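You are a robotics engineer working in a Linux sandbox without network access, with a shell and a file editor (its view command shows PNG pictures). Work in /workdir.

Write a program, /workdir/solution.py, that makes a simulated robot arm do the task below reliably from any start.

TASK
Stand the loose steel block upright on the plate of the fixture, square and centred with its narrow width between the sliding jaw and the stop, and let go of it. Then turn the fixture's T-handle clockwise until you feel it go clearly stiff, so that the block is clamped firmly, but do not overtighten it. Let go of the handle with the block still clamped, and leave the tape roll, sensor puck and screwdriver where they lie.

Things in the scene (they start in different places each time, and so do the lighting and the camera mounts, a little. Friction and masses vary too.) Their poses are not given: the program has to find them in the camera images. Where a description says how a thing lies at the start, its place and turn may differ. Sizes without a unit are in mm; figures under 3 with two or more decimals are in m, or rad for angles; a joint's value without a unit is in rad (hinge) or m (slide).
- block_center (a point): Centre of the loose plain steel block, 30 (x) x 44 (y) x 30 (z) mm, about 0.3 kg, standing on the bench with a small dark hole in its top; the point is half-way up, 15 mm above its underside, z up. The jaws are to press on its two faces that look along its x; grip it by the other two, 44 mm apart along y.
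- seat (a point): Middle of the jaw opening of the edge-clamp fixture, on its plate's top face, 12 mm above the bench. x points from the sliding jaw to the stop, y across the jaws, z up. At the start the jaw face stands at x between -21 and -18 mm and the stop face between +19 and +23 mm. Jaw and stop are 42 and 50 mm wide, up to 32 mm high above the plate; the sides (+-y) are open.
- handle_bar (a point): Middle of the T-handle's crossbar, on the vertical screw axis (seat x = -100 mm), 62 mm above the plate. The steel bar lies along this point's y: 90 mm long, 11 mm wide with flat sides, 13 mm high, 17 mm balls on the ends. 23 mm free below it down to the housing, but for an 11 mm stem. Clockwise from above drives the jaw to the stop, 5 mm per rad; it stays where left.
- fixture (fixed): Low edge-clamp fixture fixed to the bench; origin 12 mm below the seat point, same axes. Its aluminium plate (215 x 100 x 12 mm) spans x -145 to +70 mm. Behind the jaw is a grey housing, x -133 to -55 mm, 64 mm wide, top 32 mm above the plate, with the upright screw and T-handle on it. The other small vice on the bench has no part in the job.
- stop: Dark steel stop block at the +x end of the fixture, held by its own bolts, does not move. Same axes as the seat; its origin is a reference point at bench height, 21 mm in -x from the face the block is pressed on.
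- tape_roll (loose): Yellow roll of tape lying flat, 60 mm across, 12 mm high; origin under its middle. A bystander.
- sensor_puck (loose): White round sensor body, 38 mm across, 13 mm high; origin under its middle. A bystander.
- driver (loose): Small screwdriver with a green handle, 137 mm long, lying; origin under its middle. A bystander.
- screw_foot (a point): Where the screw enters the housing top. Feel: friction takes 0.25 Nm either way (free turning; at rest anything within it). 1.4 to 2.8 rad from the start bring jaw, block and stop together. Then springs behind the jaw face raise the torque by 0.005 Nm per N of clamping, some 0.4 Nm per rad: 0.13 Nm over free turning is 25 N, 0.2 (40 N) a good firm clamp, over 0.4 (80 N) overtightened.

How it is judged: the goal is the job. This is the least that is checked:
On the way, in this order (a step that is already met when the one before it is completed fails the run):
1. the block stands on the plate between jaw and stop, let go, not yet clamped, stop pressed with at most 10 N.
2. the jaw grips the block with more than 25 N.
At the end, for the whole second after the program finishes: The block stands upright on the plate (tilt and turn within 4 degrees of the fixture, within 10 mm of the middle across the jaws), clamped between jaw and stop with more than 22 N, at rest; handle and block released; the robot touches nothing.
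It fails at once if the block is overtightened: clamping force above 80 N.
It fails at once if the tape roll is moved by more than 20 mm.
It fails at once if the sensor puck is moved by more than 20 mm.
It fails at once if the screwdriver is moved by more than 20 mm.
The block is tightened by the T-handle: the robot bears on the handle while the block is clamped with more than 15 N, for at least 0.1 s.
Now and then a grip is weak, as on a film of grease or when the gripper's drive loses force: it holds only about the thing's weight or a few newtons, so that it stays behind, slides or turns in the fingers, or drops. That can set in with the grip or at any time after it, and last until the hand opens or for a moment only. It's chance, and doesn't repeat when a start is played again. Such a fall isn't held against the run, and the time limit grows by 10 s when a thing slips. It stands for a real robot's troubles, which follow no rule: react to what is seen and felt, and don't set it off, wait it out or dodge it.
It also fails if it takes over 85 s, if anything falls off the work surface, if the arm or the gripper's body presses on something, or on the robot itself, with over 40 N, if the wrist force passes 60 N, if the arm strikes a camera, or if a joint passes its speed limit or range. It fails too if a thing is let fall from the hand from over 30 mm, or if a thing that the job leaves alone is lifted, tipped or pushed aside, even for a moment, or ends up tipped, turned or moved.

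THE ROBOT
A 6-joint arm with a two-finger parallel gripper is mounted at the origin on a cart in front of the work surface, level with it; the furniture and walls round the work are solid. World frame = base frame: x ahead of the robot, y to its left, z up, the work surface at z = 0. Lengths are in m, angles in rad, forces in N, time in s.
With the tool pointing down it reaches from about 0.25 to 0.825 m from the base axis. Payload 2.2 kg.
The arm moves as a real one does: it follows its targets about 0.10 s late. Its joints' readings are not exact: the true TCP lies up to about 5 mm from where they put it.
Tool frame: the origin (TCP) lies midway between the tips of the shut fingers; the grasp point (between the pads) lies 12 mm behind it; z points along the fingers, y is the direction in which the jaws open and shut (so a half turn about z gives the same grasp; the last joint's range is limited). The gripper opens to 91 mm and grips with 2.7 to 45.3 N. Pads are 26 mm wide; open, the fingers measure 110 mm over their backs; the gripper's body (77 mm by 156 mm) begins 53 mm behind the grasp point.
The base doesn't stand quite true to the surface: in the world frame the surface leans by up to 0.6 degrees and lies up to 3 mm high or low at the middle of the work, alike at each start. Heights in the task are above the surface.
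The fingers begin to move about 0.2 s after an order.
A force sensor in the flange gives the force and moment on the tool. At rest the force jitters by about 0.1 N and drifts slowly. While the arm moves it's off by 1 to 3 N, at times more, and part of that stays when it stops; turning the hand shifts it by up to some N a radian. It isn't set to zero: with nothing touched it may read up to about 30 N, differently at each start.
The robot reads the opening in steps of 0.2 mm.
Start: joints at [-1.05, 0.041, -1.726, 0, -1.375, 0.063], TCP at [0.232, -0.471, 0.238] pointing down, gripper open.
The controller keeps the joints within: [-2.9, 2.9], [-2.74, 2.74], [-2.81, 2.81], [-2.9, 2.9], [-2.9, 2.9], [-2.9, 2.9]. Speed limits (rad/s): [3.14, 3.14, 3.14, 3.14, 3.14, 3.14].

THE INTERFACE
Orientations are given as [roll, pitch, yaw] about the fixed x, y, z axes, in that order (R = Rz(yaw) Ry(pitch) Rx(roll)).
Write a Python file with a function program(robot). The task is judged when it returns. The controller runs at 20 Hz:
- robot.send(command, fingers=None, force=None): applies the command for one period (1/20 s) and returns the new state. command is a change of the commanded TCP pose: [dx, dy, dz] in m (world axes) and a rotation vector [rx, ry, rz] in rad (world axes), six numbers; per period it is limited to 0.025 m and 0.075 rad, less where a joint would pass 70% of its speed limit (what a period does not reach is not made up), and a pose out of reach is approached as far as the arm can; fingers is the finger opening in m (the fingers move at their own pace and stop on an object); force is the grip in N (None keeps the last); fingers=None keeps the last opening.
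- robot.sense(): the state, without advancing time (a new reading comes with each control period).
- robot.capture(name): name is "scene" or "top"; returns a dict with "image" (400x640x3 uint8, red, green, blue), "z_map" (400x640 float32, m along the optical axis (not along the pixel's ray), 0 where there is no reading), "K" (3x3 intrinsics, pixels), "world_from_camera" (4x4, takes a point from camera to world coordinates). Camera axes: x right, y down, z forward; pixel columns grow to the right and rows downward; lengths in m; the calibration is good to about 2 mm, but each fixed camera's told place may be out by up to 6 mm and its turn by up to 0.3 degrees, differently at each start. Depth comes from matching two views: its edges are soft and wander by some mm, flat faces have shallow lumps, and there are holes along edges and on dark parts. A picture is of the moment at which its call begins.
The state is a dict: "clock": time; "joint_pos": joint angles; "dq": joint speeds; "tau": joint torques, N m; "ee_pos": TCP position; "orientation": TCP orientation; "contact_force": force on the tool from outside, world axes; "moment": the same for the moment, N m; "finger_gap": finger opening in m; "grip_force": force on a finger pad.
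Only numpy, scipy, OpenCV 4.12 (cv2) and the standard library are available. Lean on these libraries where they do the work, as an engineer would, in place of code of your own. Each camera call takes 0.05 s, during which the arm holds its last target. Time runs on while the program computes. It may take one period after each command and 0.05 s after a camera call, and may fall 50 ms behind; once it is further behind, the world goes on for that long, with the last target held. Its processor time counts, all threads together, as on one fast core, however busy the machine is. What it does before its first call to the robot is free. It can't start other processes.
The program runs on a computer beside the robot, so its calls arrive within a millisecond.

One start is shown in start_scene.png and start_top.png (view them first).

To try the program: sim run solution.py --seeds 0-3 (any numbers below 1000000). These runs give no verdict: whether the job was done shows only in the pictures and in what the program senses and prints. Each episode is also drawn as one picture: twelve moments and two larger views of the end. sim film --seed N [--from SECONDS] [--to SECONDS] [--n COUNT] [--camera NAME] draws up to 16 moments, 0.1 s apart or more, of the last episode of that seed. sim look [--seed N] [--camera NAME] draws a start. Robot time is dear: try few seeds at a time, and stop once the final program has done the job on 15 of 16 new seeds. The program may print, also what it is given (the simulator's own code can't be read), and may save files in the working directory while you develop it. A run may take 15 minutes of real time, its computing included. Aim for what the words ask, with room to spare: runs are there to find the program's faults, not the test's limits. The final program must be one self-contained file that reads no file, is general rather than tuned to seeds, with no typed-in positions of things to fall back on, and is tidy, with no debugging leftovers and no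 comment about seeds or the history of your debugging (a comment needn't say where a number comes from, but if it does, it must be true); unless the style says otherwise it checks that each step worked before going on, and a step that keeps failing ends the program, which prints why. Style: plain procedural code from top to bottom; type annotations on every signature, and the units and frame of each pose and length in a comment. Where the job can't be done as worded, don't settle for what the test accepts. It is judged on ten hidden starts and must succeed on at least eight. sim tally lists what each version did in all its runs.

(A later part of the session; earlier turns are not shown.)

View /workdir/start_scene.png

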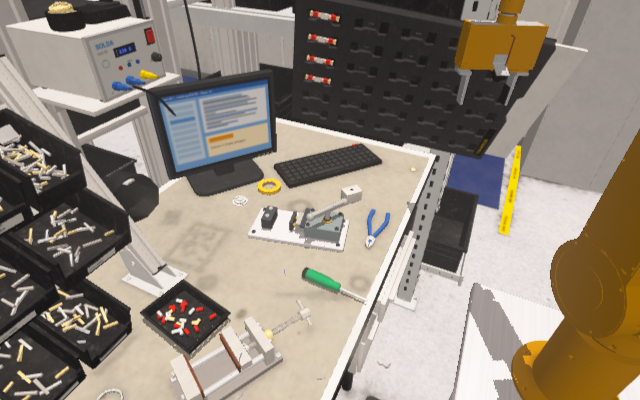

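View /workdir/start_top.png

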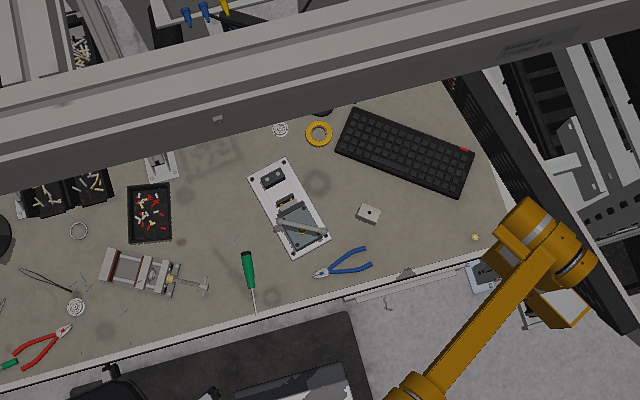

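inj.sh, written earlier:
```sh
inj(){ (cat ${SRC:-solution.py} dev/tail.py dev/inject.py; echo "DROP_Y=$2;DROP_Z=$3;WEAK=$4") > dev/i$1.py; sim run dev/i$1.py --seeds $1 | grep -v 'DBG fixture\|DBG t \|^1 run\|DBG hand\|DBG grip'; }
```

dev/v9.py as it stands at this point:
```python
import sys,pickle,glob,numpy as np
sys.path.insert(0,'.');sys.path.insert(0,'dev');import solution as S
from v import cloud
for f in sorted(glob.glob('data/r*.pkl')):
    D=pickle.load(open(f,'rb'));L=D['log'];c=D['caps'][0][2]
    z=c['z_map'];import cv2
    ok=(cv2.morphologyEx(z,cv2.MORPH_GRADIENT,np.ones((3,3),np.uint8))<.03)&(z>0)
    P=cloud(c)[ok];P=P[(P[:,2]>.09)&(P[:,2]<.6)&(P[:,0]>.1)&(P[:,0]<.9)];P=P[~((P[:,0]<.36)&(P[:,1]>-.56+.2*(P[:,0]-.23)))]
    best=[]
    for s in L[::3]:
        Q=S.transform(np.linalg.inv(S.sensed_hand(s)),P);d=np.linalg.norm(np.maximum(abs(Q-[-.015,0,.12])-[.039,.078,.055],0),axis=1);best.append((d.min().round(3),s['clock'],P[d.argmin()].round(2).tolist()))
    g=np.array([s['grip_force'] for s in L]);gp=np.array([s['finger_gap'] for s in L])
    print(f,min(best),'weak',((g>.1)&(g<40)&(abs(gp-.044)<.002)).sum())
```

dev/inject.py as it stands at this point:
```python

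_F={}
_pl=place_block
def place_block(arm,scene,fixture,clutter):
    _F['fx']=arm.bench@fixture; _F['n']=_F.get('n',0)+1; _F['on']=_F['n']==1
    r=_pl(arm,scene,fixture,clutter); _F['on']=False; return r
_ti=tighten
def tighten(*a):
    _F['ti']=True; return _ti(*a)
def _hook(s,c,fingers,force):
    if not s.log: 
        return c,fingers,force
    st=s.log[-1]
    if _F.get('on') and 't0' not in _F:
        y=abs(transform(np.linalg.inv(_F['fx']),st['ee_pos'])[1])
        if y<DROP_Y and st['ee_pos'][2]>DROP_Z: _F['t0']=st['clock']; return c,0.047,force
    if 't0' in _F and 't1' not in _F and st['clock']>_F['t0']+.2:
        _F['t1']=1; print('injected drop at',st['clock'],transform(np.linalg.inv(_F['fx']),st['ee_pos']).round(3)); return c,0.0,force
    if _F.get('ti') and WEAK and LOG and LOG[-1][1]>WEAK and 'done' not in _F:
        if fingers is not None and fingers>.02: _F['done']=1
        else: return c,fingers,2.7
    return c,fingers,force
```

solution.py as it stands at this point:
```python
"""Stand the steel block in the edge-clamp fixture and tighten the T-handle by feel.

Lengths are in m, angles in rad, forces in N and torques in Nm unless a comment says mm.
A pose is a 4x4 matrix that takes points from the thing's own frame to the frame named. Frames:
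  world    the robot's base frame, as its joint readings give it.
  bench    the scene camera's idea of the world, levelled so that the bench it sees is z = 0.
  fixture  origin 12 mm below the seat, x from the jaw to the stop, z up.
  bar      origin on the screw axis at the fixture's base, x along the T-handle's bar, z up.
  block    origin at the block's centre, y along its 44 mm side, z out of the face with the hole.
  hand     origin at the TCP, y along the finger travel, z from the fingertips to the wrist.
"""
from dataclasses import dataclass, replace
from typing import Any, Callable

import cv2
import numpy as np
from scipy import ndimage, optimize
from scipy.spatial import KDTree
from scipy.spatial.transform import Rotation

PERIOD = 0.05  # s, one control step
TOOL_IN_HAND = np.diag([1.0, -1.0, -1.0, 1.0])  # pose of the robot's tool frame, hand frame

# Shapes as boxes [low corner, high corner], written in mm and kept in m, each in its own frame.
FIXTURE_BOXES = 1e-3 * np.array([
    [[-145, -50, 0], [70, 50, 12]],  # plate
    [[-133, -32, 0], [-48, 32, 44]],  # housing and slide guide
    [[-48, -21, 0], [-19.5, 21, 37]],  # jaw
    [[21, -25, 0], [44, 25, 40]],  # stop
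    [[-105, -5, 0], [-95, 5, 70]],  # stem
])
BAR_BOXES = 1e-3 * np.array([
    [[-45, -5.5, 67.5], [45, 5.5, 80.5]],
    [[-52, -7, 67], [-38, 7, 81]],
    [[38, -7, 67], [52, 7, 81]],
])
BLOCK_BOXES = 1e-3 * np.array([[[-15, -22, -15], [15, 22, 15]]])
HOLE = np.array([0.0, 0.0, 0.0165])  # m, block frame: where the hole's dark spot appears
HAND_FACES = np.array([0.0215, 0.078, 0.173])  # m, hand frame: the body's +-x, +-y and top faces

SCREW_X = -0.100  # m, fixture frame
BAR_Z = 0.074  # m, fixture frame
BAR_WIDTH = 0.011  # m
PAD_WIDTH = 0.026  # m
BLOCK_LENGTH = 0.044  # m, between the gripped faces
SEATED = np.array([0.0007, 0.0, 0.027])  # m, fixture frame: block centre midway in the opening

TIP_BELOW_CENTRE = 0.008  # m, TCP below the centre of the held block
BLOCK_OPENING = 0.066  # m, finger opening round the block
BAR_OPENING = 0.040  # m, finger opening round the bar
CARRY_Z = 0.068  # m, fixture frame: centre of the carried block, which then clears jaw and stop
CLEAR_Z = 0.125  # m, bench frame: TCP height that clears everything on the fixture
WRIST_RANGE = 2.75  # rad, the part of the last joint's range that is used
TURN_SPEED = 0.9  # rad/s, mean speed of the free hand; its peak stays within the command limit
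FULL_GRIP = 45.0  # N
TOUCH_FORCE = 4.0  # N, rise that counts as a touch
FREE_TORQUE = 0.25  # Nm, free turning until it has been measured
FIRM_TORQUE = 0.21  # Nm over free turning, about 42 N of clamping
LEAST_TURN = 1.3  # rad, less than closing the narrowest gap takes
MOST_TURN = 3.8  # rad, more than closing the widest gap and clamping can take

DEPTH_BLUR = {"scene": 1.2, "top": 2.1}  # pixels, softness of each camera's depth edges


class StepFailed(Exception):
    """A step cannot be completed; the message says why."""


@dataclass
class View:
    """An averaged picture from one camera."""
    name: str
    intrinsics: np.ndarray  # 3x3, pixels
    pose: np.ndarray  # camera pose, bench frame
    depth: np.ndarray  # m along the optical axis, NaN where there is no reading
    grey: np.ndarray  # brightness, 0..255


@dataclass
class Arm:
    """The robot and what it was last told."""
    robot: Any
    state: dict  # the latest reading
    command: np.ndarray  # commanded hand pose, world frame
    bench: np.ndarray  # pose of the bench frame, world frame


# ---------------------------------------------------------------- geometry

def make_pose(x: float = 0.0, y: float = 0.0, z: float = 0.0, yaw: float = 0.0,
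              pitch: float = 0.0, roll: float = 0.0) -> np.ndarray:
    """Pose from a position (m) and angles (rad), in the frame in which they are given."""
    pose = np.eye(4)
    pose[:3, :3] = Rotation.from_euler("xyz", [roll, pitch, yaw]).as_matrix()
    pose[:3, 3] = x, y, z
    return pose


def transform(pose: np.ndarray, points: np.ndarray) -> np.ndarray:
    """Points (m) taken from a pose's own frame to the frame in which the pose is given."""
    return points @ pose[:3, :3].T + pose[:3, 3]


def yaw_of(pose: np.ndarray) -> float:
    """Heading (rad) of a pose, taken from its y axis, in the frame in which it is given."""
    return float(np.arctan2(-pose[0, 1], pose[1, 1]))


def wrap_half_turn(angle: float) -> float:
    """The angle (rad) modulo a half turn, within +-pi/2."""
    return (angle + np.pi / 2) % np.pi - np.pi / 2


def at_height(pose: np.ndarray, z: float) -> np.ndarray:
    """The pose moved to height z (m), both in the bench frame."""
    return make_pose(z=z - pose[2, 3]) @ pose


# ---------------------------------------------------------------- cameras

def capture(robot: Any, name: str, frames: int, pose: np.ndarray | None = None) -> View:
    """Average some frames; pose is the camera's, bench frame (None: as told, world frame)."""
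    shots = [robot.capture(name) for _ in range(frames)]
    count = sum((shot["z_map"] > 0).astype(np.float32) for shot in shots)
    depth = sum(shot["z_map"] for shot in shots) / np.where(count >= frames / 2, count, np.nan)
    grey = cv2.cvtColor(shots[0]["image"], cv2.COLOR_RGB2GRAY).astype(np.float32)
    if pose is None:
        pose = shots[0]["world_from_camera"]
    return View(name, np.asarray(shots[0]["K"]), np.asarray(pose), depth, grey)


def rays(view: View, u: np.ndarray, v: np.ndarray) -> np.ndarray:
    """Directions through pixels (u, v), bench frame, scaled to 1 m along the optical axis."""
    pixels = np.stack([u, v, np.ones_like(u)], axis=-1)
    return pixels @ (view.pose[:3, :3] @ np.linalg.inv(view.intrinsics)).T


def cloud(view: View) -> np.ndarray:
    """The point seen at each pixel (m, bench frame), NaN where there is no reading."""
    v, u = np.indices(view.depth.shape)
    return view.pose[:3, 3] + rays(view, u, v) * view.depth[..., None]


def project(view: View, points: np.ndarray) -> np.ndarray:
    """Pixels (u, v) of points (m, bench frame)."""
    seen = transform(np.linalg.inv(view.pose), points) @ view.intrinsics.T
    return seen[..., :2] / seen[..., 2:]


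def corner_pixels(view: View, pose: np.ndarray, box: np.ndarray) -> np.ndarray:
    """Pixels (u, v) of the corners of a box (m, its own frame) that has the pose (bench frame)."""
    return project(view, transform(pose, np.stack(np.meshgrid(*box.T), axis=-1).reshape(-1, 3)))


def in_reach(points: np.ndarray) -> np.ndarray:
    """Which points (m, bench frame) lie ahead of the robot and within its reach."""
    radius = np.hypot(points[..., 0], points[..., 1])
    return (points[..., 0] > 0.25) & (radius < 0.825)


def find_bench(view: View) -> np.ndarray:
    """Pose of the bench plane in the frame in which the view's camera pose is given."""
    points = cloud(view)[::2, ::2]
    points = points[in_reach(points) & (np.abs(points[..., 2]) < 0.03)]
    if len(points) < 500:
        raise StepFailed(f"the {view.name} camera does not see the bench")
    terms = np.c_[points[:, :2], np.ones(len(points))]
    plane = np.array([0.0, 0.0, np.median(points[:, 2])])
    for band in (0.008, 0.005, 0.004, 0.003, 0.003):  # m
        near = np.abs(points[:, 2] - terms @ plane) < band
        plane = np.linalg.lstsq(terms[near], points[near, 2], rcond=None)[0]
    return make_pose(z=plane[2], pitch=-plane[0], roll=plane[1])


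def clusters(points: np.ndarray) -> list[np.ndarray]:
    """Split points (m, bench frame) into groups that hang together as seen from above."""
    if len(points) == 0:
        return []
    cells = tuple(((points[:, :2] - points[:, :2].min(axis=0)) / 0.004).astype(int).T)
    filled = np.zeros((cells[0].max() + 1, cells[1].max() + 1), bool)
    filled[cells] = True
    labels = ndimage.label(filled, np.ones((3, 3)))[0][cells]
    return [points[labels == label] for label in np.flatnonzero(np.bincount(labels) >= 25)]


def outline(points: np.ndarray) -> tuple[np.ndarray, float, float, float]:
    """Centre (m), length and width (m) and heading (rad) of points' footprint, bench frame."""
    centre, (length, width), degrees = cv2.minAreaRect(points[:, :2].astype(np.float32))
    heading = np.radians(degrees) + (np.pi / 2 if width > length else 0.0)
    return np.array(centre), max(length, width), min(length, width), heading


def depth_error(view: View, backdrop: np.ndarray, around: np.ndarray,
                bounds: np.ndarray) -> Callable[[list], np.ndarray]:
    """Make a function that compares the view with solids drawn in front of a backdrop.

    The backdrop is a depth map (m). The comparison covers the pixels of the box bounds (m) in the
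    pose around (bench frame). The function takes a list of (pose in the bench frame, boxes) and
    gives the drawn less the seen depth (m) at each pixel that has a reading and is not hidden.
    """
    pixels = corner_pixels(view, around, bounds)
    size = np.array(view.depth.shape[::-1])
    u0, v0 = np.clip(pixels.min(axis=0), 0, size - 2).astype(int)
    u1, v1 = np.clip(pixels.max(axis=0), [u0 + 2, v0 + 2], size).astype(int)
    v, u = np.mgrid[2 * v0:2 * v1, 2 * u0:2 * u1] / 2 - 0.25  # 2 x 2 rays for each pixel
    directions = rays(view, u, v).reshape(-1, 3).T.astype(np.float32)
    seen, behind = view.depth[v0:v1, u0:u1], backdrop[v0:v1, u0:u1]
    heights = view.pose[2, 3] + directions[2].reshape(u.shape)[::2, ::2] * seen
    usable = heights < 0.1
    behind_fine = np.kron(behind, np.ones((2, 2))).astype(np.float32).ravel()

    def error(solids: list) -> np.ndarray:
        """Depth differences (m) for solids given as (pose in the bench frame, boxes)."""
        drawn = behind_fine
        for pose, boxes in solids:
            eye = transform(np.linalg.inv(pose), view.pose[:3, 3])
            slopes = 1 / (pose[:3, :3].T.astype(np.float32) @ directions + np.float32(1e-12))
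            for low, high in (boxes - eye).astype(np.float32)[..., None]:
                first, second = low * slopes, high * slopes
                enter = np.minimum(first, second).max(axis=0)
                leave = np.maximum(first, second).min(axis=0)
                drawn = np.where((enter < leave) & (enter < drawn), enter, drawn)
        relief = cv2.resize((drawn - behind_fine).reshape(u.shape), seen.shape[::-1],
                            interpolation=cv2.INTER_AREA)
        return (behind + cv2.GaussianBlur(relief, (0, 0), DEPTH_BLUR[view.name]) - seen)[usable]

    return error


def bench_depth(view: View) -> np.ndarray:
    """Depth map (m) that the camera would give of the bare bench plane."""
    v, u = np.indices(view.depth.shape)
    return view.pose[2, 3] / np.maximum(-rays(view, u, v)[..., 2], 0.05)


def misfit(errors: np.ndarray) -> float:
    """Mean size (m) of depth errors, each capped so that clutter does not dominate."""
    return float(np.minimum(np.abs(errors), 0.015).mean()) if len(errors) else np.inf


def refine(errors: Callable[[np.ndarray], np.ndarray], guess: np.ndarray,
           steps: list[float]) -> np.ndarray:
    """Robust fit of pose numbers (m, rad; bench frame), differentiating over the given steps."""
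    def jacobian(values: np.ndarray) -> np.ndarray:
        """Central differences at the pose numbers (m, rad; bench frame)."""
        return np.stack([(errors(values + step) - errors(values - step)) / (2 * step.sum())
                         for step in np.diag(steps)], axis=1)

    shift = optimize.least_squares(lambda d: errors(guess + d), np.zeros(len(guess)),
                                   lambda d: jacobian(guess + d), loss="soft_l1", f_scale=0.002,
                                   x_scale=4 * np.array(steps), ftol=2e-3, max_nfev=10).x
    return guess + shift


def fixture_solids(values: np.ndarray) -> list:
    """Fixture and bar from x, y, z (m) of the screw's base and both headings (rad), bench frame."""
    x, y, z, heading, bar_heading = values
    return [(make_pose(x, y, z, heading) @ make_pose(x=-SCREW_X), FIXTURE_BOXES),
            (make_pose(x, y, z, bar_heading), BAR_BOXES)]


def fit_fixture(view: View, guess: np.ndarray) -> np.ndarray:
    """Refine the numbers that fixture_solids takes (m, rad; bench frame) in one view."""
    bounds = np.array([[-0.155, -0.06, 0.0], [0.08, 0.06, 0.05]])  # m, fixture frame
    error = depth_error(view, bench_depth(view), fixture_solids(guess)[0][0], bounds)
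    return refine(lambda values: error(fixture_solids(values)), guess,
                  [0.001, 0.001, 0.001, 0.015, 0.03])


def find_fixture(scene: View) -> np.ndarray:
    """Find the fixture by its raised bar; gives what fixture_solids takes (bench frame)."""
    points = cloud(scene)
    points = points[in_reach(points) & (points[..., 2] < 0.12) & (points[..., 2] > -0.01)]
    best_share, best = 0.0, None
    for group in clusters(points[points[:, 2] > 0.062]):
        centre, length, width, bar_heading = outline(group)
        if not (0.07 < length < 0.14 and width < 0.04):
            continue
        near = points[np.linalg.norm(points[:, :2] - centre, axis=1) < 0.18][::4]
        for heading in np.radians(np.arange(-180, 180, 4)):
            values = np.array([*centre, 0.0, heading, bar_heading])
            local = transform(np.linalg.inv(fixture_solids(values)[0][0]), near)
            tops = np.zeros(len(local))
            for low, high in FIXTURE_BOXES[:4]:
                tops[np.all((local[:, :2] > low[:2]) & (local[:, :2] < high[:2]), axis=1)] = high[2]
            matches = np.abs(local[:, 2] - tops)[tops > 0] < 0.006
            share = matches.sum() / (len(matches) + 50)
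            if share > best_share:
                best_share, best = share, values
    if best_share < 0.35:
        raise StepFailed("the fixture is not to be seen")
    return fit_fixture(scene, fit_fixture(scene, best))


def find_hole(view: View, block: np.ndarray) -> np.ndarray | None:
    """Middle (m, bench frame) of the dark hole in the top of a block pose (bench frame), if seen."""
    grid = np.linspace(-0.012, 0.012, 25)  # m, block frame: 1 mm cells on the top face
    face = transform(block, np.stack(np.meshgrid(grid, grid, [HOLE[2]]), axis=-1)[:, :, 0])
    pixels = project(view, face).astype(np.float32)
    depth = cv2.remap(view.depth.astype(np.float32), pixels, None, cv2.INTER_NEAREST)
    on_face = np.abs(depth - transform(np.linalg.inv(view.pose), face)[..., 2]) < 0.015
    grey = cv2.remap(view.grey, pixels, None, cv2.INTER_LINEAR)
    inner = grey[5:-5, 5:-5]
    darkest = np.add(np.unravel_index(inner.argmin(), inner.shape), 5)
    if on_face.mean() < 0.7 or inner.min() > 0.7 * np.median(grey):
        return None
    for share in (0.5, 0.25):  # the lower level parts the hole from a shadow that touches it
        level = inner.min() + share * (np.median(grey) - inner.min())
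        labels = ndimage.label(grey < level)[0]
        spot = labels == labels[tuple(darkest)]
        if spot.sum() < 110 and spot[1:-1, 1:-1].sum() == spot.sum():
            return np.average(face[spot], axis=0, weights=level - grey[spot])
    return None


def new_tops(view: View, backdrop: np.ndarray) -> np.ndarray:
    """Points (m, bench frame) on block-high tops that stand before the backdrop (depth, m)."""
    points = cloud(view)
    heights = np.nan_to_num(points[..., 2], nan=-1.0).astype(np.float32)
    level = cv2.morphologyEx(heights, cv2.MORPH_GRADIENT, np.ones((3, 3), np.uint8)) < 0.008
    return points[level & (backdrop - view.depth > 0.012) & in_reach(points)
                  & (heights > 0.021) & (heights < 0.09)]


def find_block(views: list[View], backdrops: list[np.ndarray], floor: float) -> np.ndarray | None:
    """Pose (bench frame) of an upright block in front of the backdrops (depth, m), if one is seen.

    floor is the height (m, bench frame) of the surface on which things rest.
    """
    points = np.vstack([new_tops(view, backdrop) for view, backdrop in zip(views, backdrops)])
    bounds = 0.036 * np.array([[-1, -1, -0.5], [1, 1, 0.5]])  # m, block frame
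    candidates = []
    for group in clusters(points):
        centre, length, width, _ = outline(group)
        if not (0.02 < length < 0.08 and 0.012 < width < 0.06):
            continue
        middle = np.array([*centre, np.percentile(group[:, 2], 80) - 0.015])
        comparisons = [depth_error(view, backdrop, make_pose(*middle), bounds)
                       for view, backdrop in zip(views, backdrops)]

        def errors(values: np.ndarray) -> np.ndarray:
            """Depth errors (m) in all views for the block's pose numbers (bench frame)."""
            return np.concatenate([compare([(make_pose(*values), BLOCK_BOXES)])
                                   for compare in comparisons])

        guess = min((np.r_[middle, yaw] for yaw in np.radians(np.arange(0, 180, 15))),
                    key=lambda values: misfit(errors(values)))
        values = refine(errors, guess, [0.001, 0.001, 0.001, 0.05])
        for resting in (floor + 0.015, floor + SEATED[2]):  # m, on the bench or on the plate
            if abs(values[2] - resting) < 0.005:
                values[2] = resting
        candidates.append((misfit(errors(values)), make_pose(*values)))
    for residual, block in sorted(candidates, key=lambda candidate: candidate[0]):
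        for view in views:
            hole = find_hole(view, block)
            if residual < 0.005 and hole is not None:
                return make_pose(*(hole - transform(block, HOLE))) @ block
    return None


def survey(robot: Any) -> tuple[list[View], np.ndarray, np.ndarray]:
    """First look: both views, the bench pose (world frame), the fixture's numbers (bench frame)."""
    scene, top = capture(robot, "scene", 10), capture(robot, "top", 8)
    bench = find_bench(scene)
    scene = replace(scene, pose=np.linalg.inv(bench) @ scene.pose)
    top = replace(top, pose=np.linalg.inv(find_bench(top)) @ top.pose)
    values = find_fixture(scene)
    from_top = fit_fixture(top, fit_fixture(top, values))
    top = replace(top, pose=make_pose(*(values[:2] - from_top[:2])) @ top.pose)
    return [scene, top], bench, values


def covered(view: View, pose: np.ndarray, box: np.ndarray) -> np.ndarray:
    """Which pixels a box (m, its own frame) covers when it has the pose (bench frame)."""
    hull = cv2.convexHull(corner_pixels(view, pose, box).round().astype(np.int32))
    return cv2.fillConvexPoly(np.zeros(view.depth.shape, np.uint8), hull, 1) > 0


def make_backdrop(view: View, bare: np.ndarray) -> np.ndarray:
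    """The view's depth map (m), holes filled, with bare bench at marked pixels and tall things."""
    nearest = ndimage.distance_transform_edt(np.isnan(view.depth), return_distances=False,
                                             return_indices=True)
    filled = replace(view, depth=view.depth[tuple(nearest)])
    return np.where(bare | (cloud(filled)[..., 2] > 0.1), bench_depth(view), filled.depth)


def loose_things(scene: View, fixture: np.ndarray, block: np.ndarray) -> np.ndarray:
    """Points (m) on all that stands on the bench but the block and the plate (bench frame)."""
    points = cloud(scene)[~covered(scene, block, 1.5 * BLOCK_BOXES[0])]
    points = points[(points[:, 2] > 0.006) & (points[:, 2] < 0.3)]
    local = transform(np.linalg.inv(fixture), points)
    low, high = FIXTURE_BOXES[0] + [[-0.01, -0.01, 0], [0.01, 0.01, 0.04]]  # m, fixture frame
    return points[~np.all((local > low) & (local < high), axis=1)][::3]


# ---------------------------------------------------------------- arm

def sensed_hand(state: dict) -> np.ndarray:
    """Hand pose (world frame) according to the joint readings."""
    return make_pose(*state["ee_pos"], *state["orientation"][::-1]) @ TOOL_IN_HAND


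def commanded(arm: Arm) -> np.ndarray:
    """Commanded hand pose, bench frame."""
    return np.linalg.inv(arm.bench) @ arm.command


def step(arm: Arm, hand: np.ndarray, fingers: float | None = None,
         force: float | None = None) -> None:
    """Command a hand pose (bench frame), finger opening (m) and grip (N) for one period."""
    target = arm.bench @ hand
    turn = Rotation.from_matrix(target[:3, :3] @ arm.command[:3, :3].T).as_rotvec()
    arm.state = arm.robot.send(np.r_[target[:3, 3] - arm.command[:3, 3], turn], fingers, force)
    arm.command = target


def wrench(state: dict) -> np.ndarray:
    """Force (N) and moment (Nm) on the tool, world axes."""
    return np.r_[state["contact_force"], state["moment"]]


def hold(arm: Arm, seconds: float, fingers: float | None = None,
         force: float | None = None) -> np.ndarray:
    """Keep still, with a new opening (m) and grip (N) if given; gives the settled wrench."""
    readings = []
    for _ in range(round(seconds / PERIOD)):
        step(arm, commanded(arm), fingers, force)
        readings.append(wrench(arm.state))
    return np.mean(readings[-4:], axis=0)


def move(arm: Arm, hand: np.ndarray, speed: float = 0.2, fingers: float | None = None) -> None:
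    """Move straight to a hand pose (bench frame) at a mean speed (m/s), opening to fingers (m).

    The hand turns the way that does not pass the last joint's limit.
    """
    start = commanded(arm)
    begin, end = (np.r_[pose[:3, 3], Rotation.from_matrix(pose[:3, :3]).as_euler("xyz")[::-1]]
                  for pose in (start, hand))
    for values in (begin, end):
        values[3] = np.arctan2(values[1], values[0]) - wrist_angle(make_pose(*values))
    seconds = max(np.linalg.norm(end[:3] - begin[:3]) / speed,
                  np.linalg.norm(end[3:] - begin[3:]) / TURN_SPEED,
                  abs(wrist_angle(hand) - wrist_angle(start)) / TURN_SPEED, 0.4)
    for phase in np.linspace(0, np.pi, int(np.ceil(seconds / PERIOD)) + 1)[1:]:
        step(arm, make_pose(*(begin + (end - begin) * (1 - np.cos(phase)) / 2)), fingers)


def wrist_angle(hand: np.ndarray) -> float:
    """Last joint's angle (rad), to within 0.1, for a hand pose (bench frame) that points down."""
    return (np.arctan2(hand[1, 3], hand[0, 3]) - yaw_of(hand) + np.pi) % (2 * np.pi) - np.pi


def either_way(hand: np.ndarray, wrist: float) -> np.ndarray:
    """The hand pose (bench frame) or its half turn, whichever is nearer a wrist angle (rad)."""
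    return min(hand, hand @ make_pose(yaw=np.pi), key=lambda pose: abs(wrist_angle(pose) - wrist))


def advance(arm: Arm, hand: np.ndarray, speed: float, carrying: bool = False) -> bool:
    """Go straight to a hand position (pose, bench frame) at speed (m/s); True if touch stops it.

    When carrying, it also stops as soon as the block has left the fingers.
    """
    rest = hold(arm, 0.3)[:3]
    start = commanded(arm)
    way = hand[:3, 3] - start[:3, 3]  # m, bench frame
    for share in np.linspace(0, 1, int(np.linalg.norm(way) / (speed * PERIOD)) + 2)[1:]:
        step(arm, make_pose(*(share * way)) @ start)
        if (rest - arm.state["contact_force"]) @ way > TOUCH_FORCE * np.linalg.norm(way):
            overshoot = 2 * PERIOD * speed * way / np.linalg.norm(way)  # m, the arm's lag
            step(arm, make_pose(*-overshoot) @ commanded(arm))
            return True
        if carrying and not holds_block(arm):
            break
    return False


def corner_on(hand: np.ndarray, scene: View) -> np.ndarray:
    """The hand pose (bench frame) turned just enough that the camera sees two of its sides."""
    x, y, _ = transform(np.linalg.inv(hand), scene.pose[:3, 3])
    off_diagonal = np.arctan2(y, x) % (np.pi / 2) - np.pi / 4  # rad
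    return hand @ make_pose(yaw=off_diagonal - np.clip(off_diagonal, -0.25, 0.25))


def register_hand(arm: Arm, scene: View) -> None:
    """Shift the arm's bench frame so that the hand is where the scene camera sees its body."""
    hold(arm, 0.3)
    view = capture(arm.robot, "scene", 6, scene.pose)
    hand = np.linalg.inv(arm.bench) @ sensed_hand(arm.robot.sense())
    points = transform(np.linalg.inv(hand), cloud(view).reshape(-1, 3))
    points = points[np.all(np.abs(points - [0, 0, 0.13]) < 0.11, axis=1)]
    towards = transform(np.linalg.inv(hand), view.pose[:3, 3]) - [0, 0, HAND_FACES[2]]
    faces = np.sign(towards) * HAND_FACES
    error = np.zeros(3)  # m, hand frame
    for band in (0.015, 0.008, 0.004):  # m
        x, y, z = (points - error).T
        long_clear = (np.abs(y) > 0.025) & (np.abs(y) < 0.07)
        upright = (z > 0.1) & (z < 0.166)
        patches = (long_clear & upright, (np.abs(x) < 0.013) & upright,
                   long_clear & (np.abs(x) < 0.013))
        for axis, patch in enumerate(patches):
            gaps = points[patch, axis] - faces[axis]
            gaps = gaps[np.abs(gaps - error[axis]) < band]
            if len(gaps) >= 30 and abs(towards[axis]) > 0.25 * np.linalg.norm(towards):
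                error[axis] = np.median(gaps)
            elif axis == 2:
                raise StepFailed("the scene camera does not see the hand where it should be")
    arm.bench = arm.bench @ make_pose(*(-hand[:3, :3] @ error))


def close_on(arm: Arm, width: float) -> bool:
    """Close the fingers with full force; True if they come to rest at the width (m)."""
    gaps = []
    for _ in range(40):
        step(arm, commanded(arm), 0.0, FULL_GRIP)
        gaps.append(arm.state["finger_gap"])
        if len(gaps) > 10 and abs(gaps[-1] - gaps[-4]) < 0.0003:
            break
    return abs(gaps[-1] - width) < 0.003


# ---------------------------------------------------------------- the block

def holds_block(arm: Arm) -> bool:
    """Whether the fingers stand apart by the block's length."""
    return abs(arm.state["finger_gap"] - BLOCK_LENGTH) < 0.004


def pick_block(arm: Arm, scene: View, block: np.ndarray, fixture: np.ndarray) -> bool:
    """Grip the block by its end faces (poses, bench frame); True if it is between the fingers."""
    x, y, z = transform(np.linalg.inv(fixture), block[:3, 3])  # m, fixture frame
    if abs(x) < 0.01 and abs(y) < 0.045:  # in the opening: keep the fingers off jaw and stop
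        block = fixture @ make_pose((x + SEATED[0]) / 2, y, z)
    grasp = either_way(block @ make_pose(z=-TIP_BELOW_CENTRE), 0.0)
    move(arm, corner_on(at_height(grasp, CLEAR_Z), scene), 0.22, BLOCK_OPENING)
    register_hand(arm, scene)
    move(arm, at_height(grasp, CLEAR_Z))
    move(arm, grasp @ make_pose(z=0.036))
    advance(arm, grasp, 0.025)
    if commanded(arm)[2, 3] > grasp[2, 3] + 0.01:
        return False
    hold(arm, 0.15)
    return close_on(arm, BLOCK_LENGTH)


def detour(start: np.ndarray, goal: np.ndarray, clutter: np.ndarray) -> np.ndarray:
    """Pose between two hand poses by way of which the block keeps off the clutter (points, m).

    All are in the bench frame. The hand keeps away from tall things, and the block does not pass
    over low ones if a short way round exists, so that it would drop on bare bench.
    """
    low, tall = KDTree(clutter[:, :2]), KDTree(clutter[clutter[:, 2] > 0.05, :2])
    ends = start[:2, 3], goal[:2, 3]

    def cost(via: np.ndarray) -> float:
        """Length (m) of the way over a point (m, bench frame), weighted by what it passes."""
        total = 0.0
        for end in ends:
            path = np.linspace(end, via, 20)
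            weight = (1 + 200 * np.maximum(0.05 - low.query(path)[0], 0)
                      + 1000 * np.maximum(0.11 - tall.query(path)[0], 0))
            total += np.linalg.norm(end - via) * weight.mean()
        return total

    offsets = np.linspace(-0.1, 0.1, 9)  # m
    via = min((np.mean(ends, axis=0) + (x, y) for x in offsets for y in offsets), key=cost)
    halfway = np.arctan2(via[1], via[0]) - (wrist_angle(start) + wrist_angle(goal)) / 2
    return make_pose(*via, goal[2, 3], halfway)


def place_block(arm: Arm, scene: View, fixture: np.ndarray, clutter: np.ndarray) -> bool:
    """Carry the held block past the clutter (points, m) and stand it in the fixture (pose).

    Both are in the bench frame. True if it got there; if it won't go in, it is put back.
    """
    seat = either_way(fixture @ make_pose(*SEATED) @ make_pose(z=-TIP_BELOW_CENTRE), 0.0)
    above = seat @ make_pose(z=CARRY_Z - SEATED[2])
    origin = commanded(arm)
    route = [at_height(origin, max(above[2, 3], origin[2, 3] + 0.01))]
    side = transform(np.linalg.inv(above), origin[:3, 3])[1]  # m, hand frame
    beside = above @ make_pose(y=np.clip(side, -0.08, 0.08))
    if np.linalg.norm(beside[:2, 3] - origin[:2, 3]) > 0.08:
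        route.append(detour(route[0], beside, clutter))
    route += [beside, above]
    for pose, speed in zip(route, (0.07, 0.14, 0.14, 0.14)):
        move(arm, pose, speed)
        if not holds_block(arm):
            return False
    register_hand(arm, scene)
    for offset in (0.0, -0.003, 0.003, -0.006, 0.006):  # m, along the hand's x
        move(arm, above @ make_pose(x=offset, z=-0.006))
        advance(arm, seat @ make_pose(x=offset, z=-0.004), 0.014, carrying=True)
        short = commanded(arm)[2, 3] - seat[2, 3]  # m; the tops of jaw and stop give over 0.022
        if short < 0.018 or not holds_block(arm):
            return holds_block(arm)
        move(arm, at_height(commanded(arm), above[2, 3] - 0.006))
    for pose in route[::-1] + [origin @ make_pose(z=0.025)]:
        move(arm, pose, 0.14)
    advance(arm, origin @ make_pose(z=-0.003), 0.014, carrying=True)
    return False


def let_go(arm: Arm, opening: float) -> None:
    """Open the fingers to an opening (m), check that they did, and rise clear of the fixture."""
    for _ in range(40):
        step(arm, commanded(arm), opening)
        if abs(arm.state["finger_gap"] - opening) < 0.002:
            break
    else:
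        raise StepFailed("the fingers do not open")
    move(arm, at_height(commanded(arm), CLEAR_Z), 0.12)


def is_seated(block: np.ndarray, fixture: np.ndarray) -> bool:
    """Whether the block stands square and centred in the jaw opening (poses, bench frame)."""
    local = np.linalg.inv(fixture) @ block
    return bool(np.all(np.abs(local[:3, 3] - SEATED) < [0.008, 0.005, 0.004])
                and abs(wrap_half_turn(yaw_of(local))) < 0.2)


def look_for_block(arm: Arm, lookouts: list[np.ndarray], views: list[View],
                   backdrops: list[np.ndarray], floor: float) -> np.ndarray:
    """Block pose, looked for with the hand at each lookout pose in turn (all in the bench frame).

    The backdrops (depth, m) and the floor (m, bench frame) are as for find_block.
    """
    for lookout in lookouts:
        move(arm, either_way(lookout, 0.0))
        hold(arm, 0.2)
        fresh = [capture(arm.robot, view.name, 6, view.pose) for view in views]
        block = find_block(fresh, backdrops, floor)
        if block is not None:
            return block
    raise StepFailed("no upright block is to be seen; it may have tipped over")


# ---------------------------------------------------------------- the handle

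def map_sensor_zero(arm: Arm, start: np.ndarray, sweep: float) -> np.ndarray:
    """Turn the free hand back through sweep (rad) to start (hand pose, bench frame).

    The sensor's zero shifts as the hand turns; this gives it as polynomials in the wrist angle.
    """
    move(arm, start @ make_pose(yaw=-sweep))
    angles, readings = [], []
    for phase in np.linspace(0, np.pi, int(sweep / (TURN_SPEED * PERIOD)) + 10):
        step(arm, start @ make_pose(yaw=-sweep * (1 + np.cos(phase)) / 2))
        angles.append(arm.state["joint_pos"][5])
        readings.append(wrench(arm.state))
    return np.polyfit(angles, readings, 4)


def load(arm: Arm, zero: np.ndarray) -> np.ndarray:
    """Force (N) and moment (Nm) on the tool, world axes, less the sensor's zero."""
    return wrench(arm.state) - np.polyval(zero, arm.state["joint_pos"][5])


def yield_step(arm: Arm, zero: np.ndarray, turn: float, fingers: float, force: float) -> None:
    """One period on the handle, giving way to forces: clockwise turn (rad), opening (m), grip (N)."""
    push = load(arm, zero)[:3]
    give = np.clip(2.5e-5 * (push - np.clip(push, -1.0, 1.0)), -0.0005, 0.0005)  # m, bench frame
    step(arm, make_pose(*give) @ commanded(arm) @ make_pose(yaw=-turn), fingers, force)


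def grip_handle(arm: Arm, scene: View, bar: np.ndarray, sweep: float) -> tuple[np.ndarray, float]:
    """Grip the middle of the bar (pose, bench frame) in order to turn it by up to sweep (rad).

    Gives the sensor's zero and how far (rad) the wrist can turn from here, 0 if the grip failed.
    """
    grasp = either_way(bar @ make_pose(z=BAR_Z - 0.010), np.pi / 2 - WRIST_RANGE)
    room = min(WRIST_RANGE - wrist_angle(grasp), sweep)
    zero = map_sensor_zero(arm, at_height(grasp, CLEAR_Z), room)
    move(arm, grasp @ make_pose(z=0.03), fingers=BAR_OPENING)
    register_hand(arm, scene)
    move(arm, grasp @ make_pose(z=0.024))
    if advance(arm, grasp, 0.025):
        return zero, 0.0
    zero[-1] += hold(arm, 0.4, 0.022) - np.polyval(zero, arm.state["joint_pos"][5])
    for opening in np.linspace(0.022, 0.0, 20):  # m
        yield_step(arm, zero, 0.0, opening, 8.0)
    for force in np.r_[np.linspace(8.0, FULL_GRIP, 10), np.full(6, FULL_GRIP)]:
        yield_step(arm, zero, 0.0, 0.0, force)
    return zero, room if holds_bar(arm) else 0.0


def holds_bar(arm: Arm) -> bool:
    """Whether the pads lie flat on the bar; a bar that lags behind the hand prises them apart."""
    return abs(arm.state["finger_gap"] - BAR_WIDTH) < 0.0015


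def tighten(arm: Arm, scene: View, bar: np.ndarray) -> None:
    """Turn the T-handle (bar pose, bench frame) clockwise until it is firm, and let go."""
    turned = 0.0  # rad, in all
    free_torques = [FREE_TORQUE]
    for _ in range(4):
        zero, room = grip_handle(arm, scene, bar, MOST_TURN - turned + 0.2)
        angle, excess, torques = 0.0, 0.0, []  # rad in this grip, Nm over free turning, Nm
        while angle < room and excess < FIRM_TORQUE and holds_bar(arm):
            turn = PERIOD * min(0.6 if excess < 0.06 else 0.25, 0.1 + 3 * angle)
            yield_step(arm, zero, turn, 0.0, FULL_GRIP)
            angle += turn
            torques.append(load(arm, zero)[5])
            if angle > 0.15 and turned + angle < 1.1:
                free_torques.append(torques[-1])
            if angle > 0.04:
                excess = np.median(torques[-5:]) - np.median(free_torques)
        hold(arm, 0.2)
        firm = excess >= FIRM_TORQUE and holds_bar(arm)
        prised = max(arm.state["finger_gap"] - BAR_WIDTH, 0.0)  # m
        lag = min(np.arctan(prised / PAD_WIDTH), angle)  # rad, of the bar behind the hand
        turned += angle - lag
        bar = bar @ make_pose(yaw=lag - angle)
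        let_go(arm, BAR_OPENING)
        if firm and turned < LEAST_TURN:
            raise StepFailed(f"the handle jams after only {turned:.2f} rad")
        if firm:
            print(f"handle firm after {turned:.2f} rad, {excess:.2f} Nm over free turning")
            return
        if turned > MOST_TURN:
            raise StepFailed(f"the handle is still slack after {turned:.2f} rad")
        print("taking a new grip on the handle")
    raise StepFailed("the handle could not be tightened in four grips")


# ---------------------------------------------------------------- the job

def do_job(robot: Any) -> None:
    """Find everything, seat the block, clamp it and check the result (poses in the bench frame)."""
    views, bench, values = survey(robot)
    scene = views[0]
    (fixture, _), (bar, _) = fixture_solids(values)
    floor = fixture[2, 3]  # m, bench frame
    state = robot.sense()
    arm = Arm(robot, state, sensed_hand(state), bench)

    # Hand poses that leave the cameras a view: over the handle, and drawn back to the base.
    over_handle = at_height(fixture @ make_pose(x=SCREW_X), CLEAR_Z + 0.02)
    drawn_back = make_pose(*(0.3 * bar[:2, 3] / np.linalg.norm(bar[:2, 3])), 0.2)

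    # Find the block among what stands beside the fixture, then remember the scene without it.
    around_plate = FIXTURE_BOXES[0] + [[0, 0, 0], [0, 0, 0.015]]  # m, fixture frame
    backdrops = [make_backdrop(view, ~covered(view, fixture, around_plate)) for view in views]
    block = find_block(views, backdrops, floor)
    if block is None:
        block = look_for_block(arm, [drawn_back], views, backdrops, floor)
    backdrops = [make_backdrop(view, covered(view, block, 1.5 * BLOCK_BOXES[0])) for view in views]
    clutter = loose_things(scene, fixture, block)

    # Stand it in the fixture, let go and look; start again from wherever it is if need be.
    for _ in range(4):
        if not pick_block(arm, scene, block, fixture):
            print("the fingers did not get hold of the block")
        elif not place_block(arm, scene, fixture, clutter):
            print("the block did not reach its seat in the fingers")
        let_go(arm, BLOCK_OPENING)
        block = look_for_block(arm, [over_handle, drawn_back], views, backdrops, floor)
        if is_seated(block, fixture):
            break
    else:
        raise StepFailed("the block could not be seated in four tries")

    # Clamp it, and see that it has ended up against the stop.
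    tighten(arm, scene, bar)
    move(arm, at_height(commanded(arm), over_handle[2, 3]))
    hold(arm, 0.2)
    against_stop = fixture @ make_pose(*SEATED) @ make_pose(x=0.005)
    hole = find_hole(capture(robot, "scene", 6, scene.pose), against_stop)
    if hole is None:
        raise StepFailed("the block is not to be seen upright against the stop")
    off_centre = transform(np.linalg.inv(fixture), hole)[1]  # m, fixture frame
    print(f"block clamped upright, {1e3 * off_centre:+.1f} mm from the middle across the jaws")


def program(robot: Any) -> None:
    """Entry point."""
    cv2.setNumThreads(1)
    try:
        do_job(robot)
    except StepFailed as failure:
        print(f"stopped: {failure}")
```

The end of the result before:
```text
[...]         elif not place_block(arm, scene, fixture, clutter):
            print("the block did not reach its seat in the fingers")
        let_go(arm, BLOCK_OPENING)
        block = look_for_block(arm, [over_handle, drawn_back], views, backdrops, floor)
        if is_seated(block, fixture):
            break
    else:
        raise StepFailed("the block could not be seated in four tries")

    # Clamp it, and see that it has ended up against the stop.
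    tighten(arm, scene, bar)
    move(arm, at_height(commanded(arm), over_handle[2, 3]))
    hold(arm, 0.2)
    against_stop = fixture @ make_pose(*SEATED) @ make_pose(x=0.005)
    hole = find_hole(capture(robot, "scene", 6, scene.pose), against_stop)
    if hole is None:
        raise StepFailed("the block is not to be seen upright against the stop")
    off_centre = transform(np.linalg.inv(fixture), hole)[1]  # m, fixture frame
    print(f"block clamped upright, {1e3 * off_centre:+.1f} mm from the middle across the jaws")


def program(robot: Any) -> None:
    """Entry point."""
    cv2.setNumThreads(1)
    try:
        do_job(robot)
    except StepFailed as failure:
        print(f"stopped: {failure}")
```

```bash
cd /workdir; python3 - <<'E'
s=open('solution.py').read()
def rep(a,b):
    global s
    assert a in s,a
    s=s.replace(a,b)
rep('''def new_tops''','''def align_to_edges(views: list[View], block: np.ndarray) -> np.ndarray:
    """The block pose (bench frame) turned so that its top lines up with the edges in the images."""
    x, y = np.arange(-21, 22) * 1e-3, np.arange(-28, 29) * 1e-3  # m, block frame
    face = np.stack(np.meshgrid(x, y, [HOLE[2]]), axis=-1)[:, :, 0]

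    def sharpness(pose: np.ndarray) -> float:
        """How well brightness steps add up along the sides of a block pose (bench frame)."""
        total = 0.0
        for view in views:
            pixels = project(view, transform(pose, face)).astype(np.float32)
            patch = np.log(cv2.remap(view.grey, pixels, None, cv2.INTER_LINEAR) + 20)
            for profile in (patch[9:-9].mean(axis=0), patch[:, 9:-9].mean(axis=1)):
                total += np.sum(np.diff(profile[:12]) ** 2) + np.sum(np.diff(profile[-12:]) ** 2)
        return total

    turns = np.radians(np.arange(-15, 15.5, 0.5))
    scores = ndimage.gaussian_filter1d([sharpness(block @ make_pose(yaw=a)) for a in turns], 3)
    return block @ make_pose(yaw=turns[scores.argmax()])


def new_tops''')
rep('''                return make_pose(*(hole - transform(block, HOLE))) @ block
''','''                return align_to_edges(views, make_pose(*(hole - transform(block, HOLE))) @ block)
''')
rep('''"""Middle (m, bench frame) of the dark hole in the top of a block pose (bench frame), if seen."""''','''"""Middle (m) of the dark hole in the top of a block pose, if seen (both in the bench frame)."""''')
rep("One period on the handle, giving way to forces: clockwise turn (rad), opening (m), grip (N).","One period that gives way to forces, with a clockwise turn (rad), opening (m), grip (N).")
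open('solution.py','w').write(s)
E
cat > dev/v10.py <<'E'
import sys,pickle,glob,numpy as np,cv2
sys.path.insert(0,'.');import solution as S
class R:
    def __init__(s,c):s.c=c
    def capture(s,n):return s.c[n]
al=S.align_to_edges
def spy(views,b):
    d=lambda vs:round(np.degrees(S.wrap_half_turn(S.yaw_of(al(vs,b))-S.yaw_of(b))),1)
    r=al(views,b);print('   scene',d(views[:1]),'top',d(views[1:]),'both',d(views),'| vs fixture',round(np.degrees(S.wrap_half_turn(S.yaw_of(r)-S.yaw_of(fx))),1),round(np.degrees(S.wrap_half_turn(S.yaw_of(al(views[:1],b))-S.yaw_of(fx))),1),(S.transform(np.linalg.inv(fx),b[:3,3])*1e3).round());return r
S.align_to_edges=spy
for f in sorted(glob.glob('data/r*.pkl')):
    D=pickle.load(open(f,'rb'));C=D['caps'];L=D['log']
    g=np.array([s['finger_gap']*(s['grip_force']>40) for s in L]);e=np.flatnonzero((g[4:]>.03)&(g[:-4]>.03)&(np.roll(g,1)[:-4]==0));print(f,g[e+4])
    v,b,val=S.survey(R({'scene':C[0][2],'top':C[1][2]}));fx=S.fixture_solids(val)[0][0];fl=fx[2,3]
    bl=S.find_block(v,[S.make_backdrop(x,~S.covered(x,fx,S.FIXTURE_BOXES[0]+[[0,0,0],[0,0,.015]])) for x in v],fl)
    bd=[S.make_backdrop(x,S.covered(x,bl,1.5*S.BLOCK_BOXES[0])) for x in v]
    for j in range(3,len(C)):
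        if C[j][0]=='top':S.find_block([S.capture(R({x.name:C[j-1+i][2]}),x.name,1,x.pose) for i,x in enumerate(v)],bd,fl)
E
python3 dev/v10.py
```

```text
data/r203106.pkl [0.044928]
   scene 2.5 top 1.0 both 1.0 | vs fixture -15.0 -13.5 [ -99. -261.   15.]
   scene 3.5 top 2.5 both 2.5 | vs fixture -15.5 -14.5 [ -99. -255.   15.]
   scene -4.0 top -6.5 both -6.0 | vs fixture -0.7 1.3 [ 1.  0. 27.]
data/r218277.pkl [0.044736]
   scene 1.5 top 1.0 both 1.0 | vs fixture -11.5 -11.0 [-182. -243.   15.]
data/r226144.pkl [0.04512]
   scene -1.0 top -3.0 both -3.0 | vs fixture -67.8 -65.8 [-112. -361.   15.]
   scene -3.5 top -2.0 both -2.5 | vs fixture -64.3 -65.3 [-114. -361.   15.]
   scene 1.0 top -2.0 both -1.5 | vs fixture -0.8 1.7 [ 0. -1. 27.]
data/r227289.pkl [0.04512  0.045888]
   scene -4.5 top 5.5 both 5.5 | vs fixture -37.3 -47.3 [-197. -239.   15.]
   scene 5.5 top -12.5 both 5.5 | vs fixture -4.7 -4.7 [ 4. 15. 27.]
   scene 3.5 top 15.0 both 4.0 | vs fixture 7.7 7.2 [-1. -2. 27.]
data/r228403.pkl [0.044736 0.045504]
   scene 1.5 top 0.0 both 0.0 | vs fixture 1.1 2.6 [-135. -235.   15.]
   scene 1.5 top -5.0 both -4.0 | vs fixture -2.5 3.0 [ 5. 22. 27.]
   scene 5.5 top 11.5 both 9.0 | vs fixture 6.7 3.2 [ 5. 22. 27.]
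   scene -2.0 top -2.5 both -2.5 | vs fixture 2.0 2.5 [ 0. -0. 27.]
data/r229787.pkl [0.044928 0.044736]
   scene 3.5 top 2.5 both 2.5 | vs fixture -68.7 -67.7 [-169. -167.   15.]
   scene 0.0 top -1.5 both -1.0 | vs fixture -4.4 -3.4 [ 1. -6. 27.]
   scene 1.0 top 0.0 both 0.5 | vs fixture 1.0 1.5 [ 1. -1. 27.]
data/r237981.pkl [0.044736 0.044736 0.044736]
   scene 2.5 top 0.0 both 0.5 | vs fixture -5.9 -3.9 [-137. -134.   15.]
   scene 0.5 top 0.0 both 0.0 | vs fixture 4.5 5.0 [-129. -129.   15.]
   scene -1.5 top -15.0 both -2.5 | vs fixture 1.3 2.3 [ 2. -3. 27.]
```

```bash
cd /workdir; python3 - <<'E'
s=open('solution.py').read()
i=s.index('def align_to_edges');j=s.index('def new_tops');s=s[:i]+s[j:]
s=s.replace("return align_to_edges(views, make_pose(*(hole - transform(block, HOLE))) @ block)","return make_pose(*(hole - transform(block, HOLE))) @ block")
s=s.replace('''def close_on(arm: Arm, width: float) -> bool:
    """Close the fingers with full force; True if they come to rest at the width (m)."""''','''def close_fingers(arm: Arm) -> None:
    """Close the fingers with full force and wait until they have come to rest."""''').replace("    return abs(gaps[-1] - width) < 0.003\n","").replace("    return close_on(arm, BLOCK_LENGTH)\n","    close_fingers(arm)\n    return holds_block(arm)\n")
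open('solution.py','w').write(s)
E
rm data/r*; sed -i 's/and WEAK and LOG and LOG\[-1\]\[1\]>WEAK/and WEAK/' dev/inject.py; . dev/inj.sh; inj 18 0.074 0.045 0; inj 16 0.084 0.045 0
(cat solution.py; cat <<'E'
_pl=place_block;_n=[]
def place_block(arm,scene,fixture,clutter):
    _n.append(1)
    return _pl(arm,scene,fixture@make_pose(x=.016 if len(_n)==1 else 0),clutter)
_lk=look_for_block
def look_for_block(arm,lo,*a): return _lk(arm,lo[::-1] if len(_n)==1 else lo,*a)
WRIST_RANGE=2.75
_gh=grip_handle
def grip_handle(arm,scene,bar,sweep):
    _n.append(1); return _gh(arm,scene,bar,1.9 if sweep>3.9 else sweep)
E
) > dev/j.py; sim run dev/j.py --seeds 19
```

```text
seed 18: ran (47.18 s, 0.58 s of it while the program computed)
  peaks (forces smoothed over 0.04 s; joint_speed as a share of its limit): {'wrist_N': 10.11, 'joint_speed': 0.44}
  printed:
    the block did not reach its seat in the fingers
    handle firm after 2.39 rad, 0.21 Nm over free turning
    block clamped upright, -1.3 mm from the middle across the jaws
    log 228403
seed 18 drawn, picture: /workdir/pics/film_27_18.png
seed 16: ran (53.38 s, 0.78 s of it while the program computed)
  peaks (forces smoothed over 0.04 s; joint_speed as a share of its limit): {'wrist_N': 21.92, 'joint_speed': 0.45}
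  printed:
    injected drop at 10.625 [ 0.001 -0.068  0.061]
    the block did not reach its seat in the fingers
    handle firm after 2.55 rad, 0.21 Nm over free turning
    block clamped upright, -0.4 mm from the middle across the jaws
    log 218277
seed 16 drawn, picture: /workdir/pics/film_28_16.png
seed 19: ran (74.26 s, 0.66 s of it while the program computed)
  peaks (forces smoothed over 0.04 s; joint_speed as a share of its limit): {'wrist_N': 19.66, 'joint_speed': 0.45}
  printed:
    the block did not reach its seat in the fingers
    taking a new grip on the handle
    handle firm after 2.97 rad, 0.21 Nm over free turning
    block clamped upright, -0.6 mm from the middle across the jaws
seed 19 drawn, picture: /workdir/pics/film_29_19.png
1 run
```

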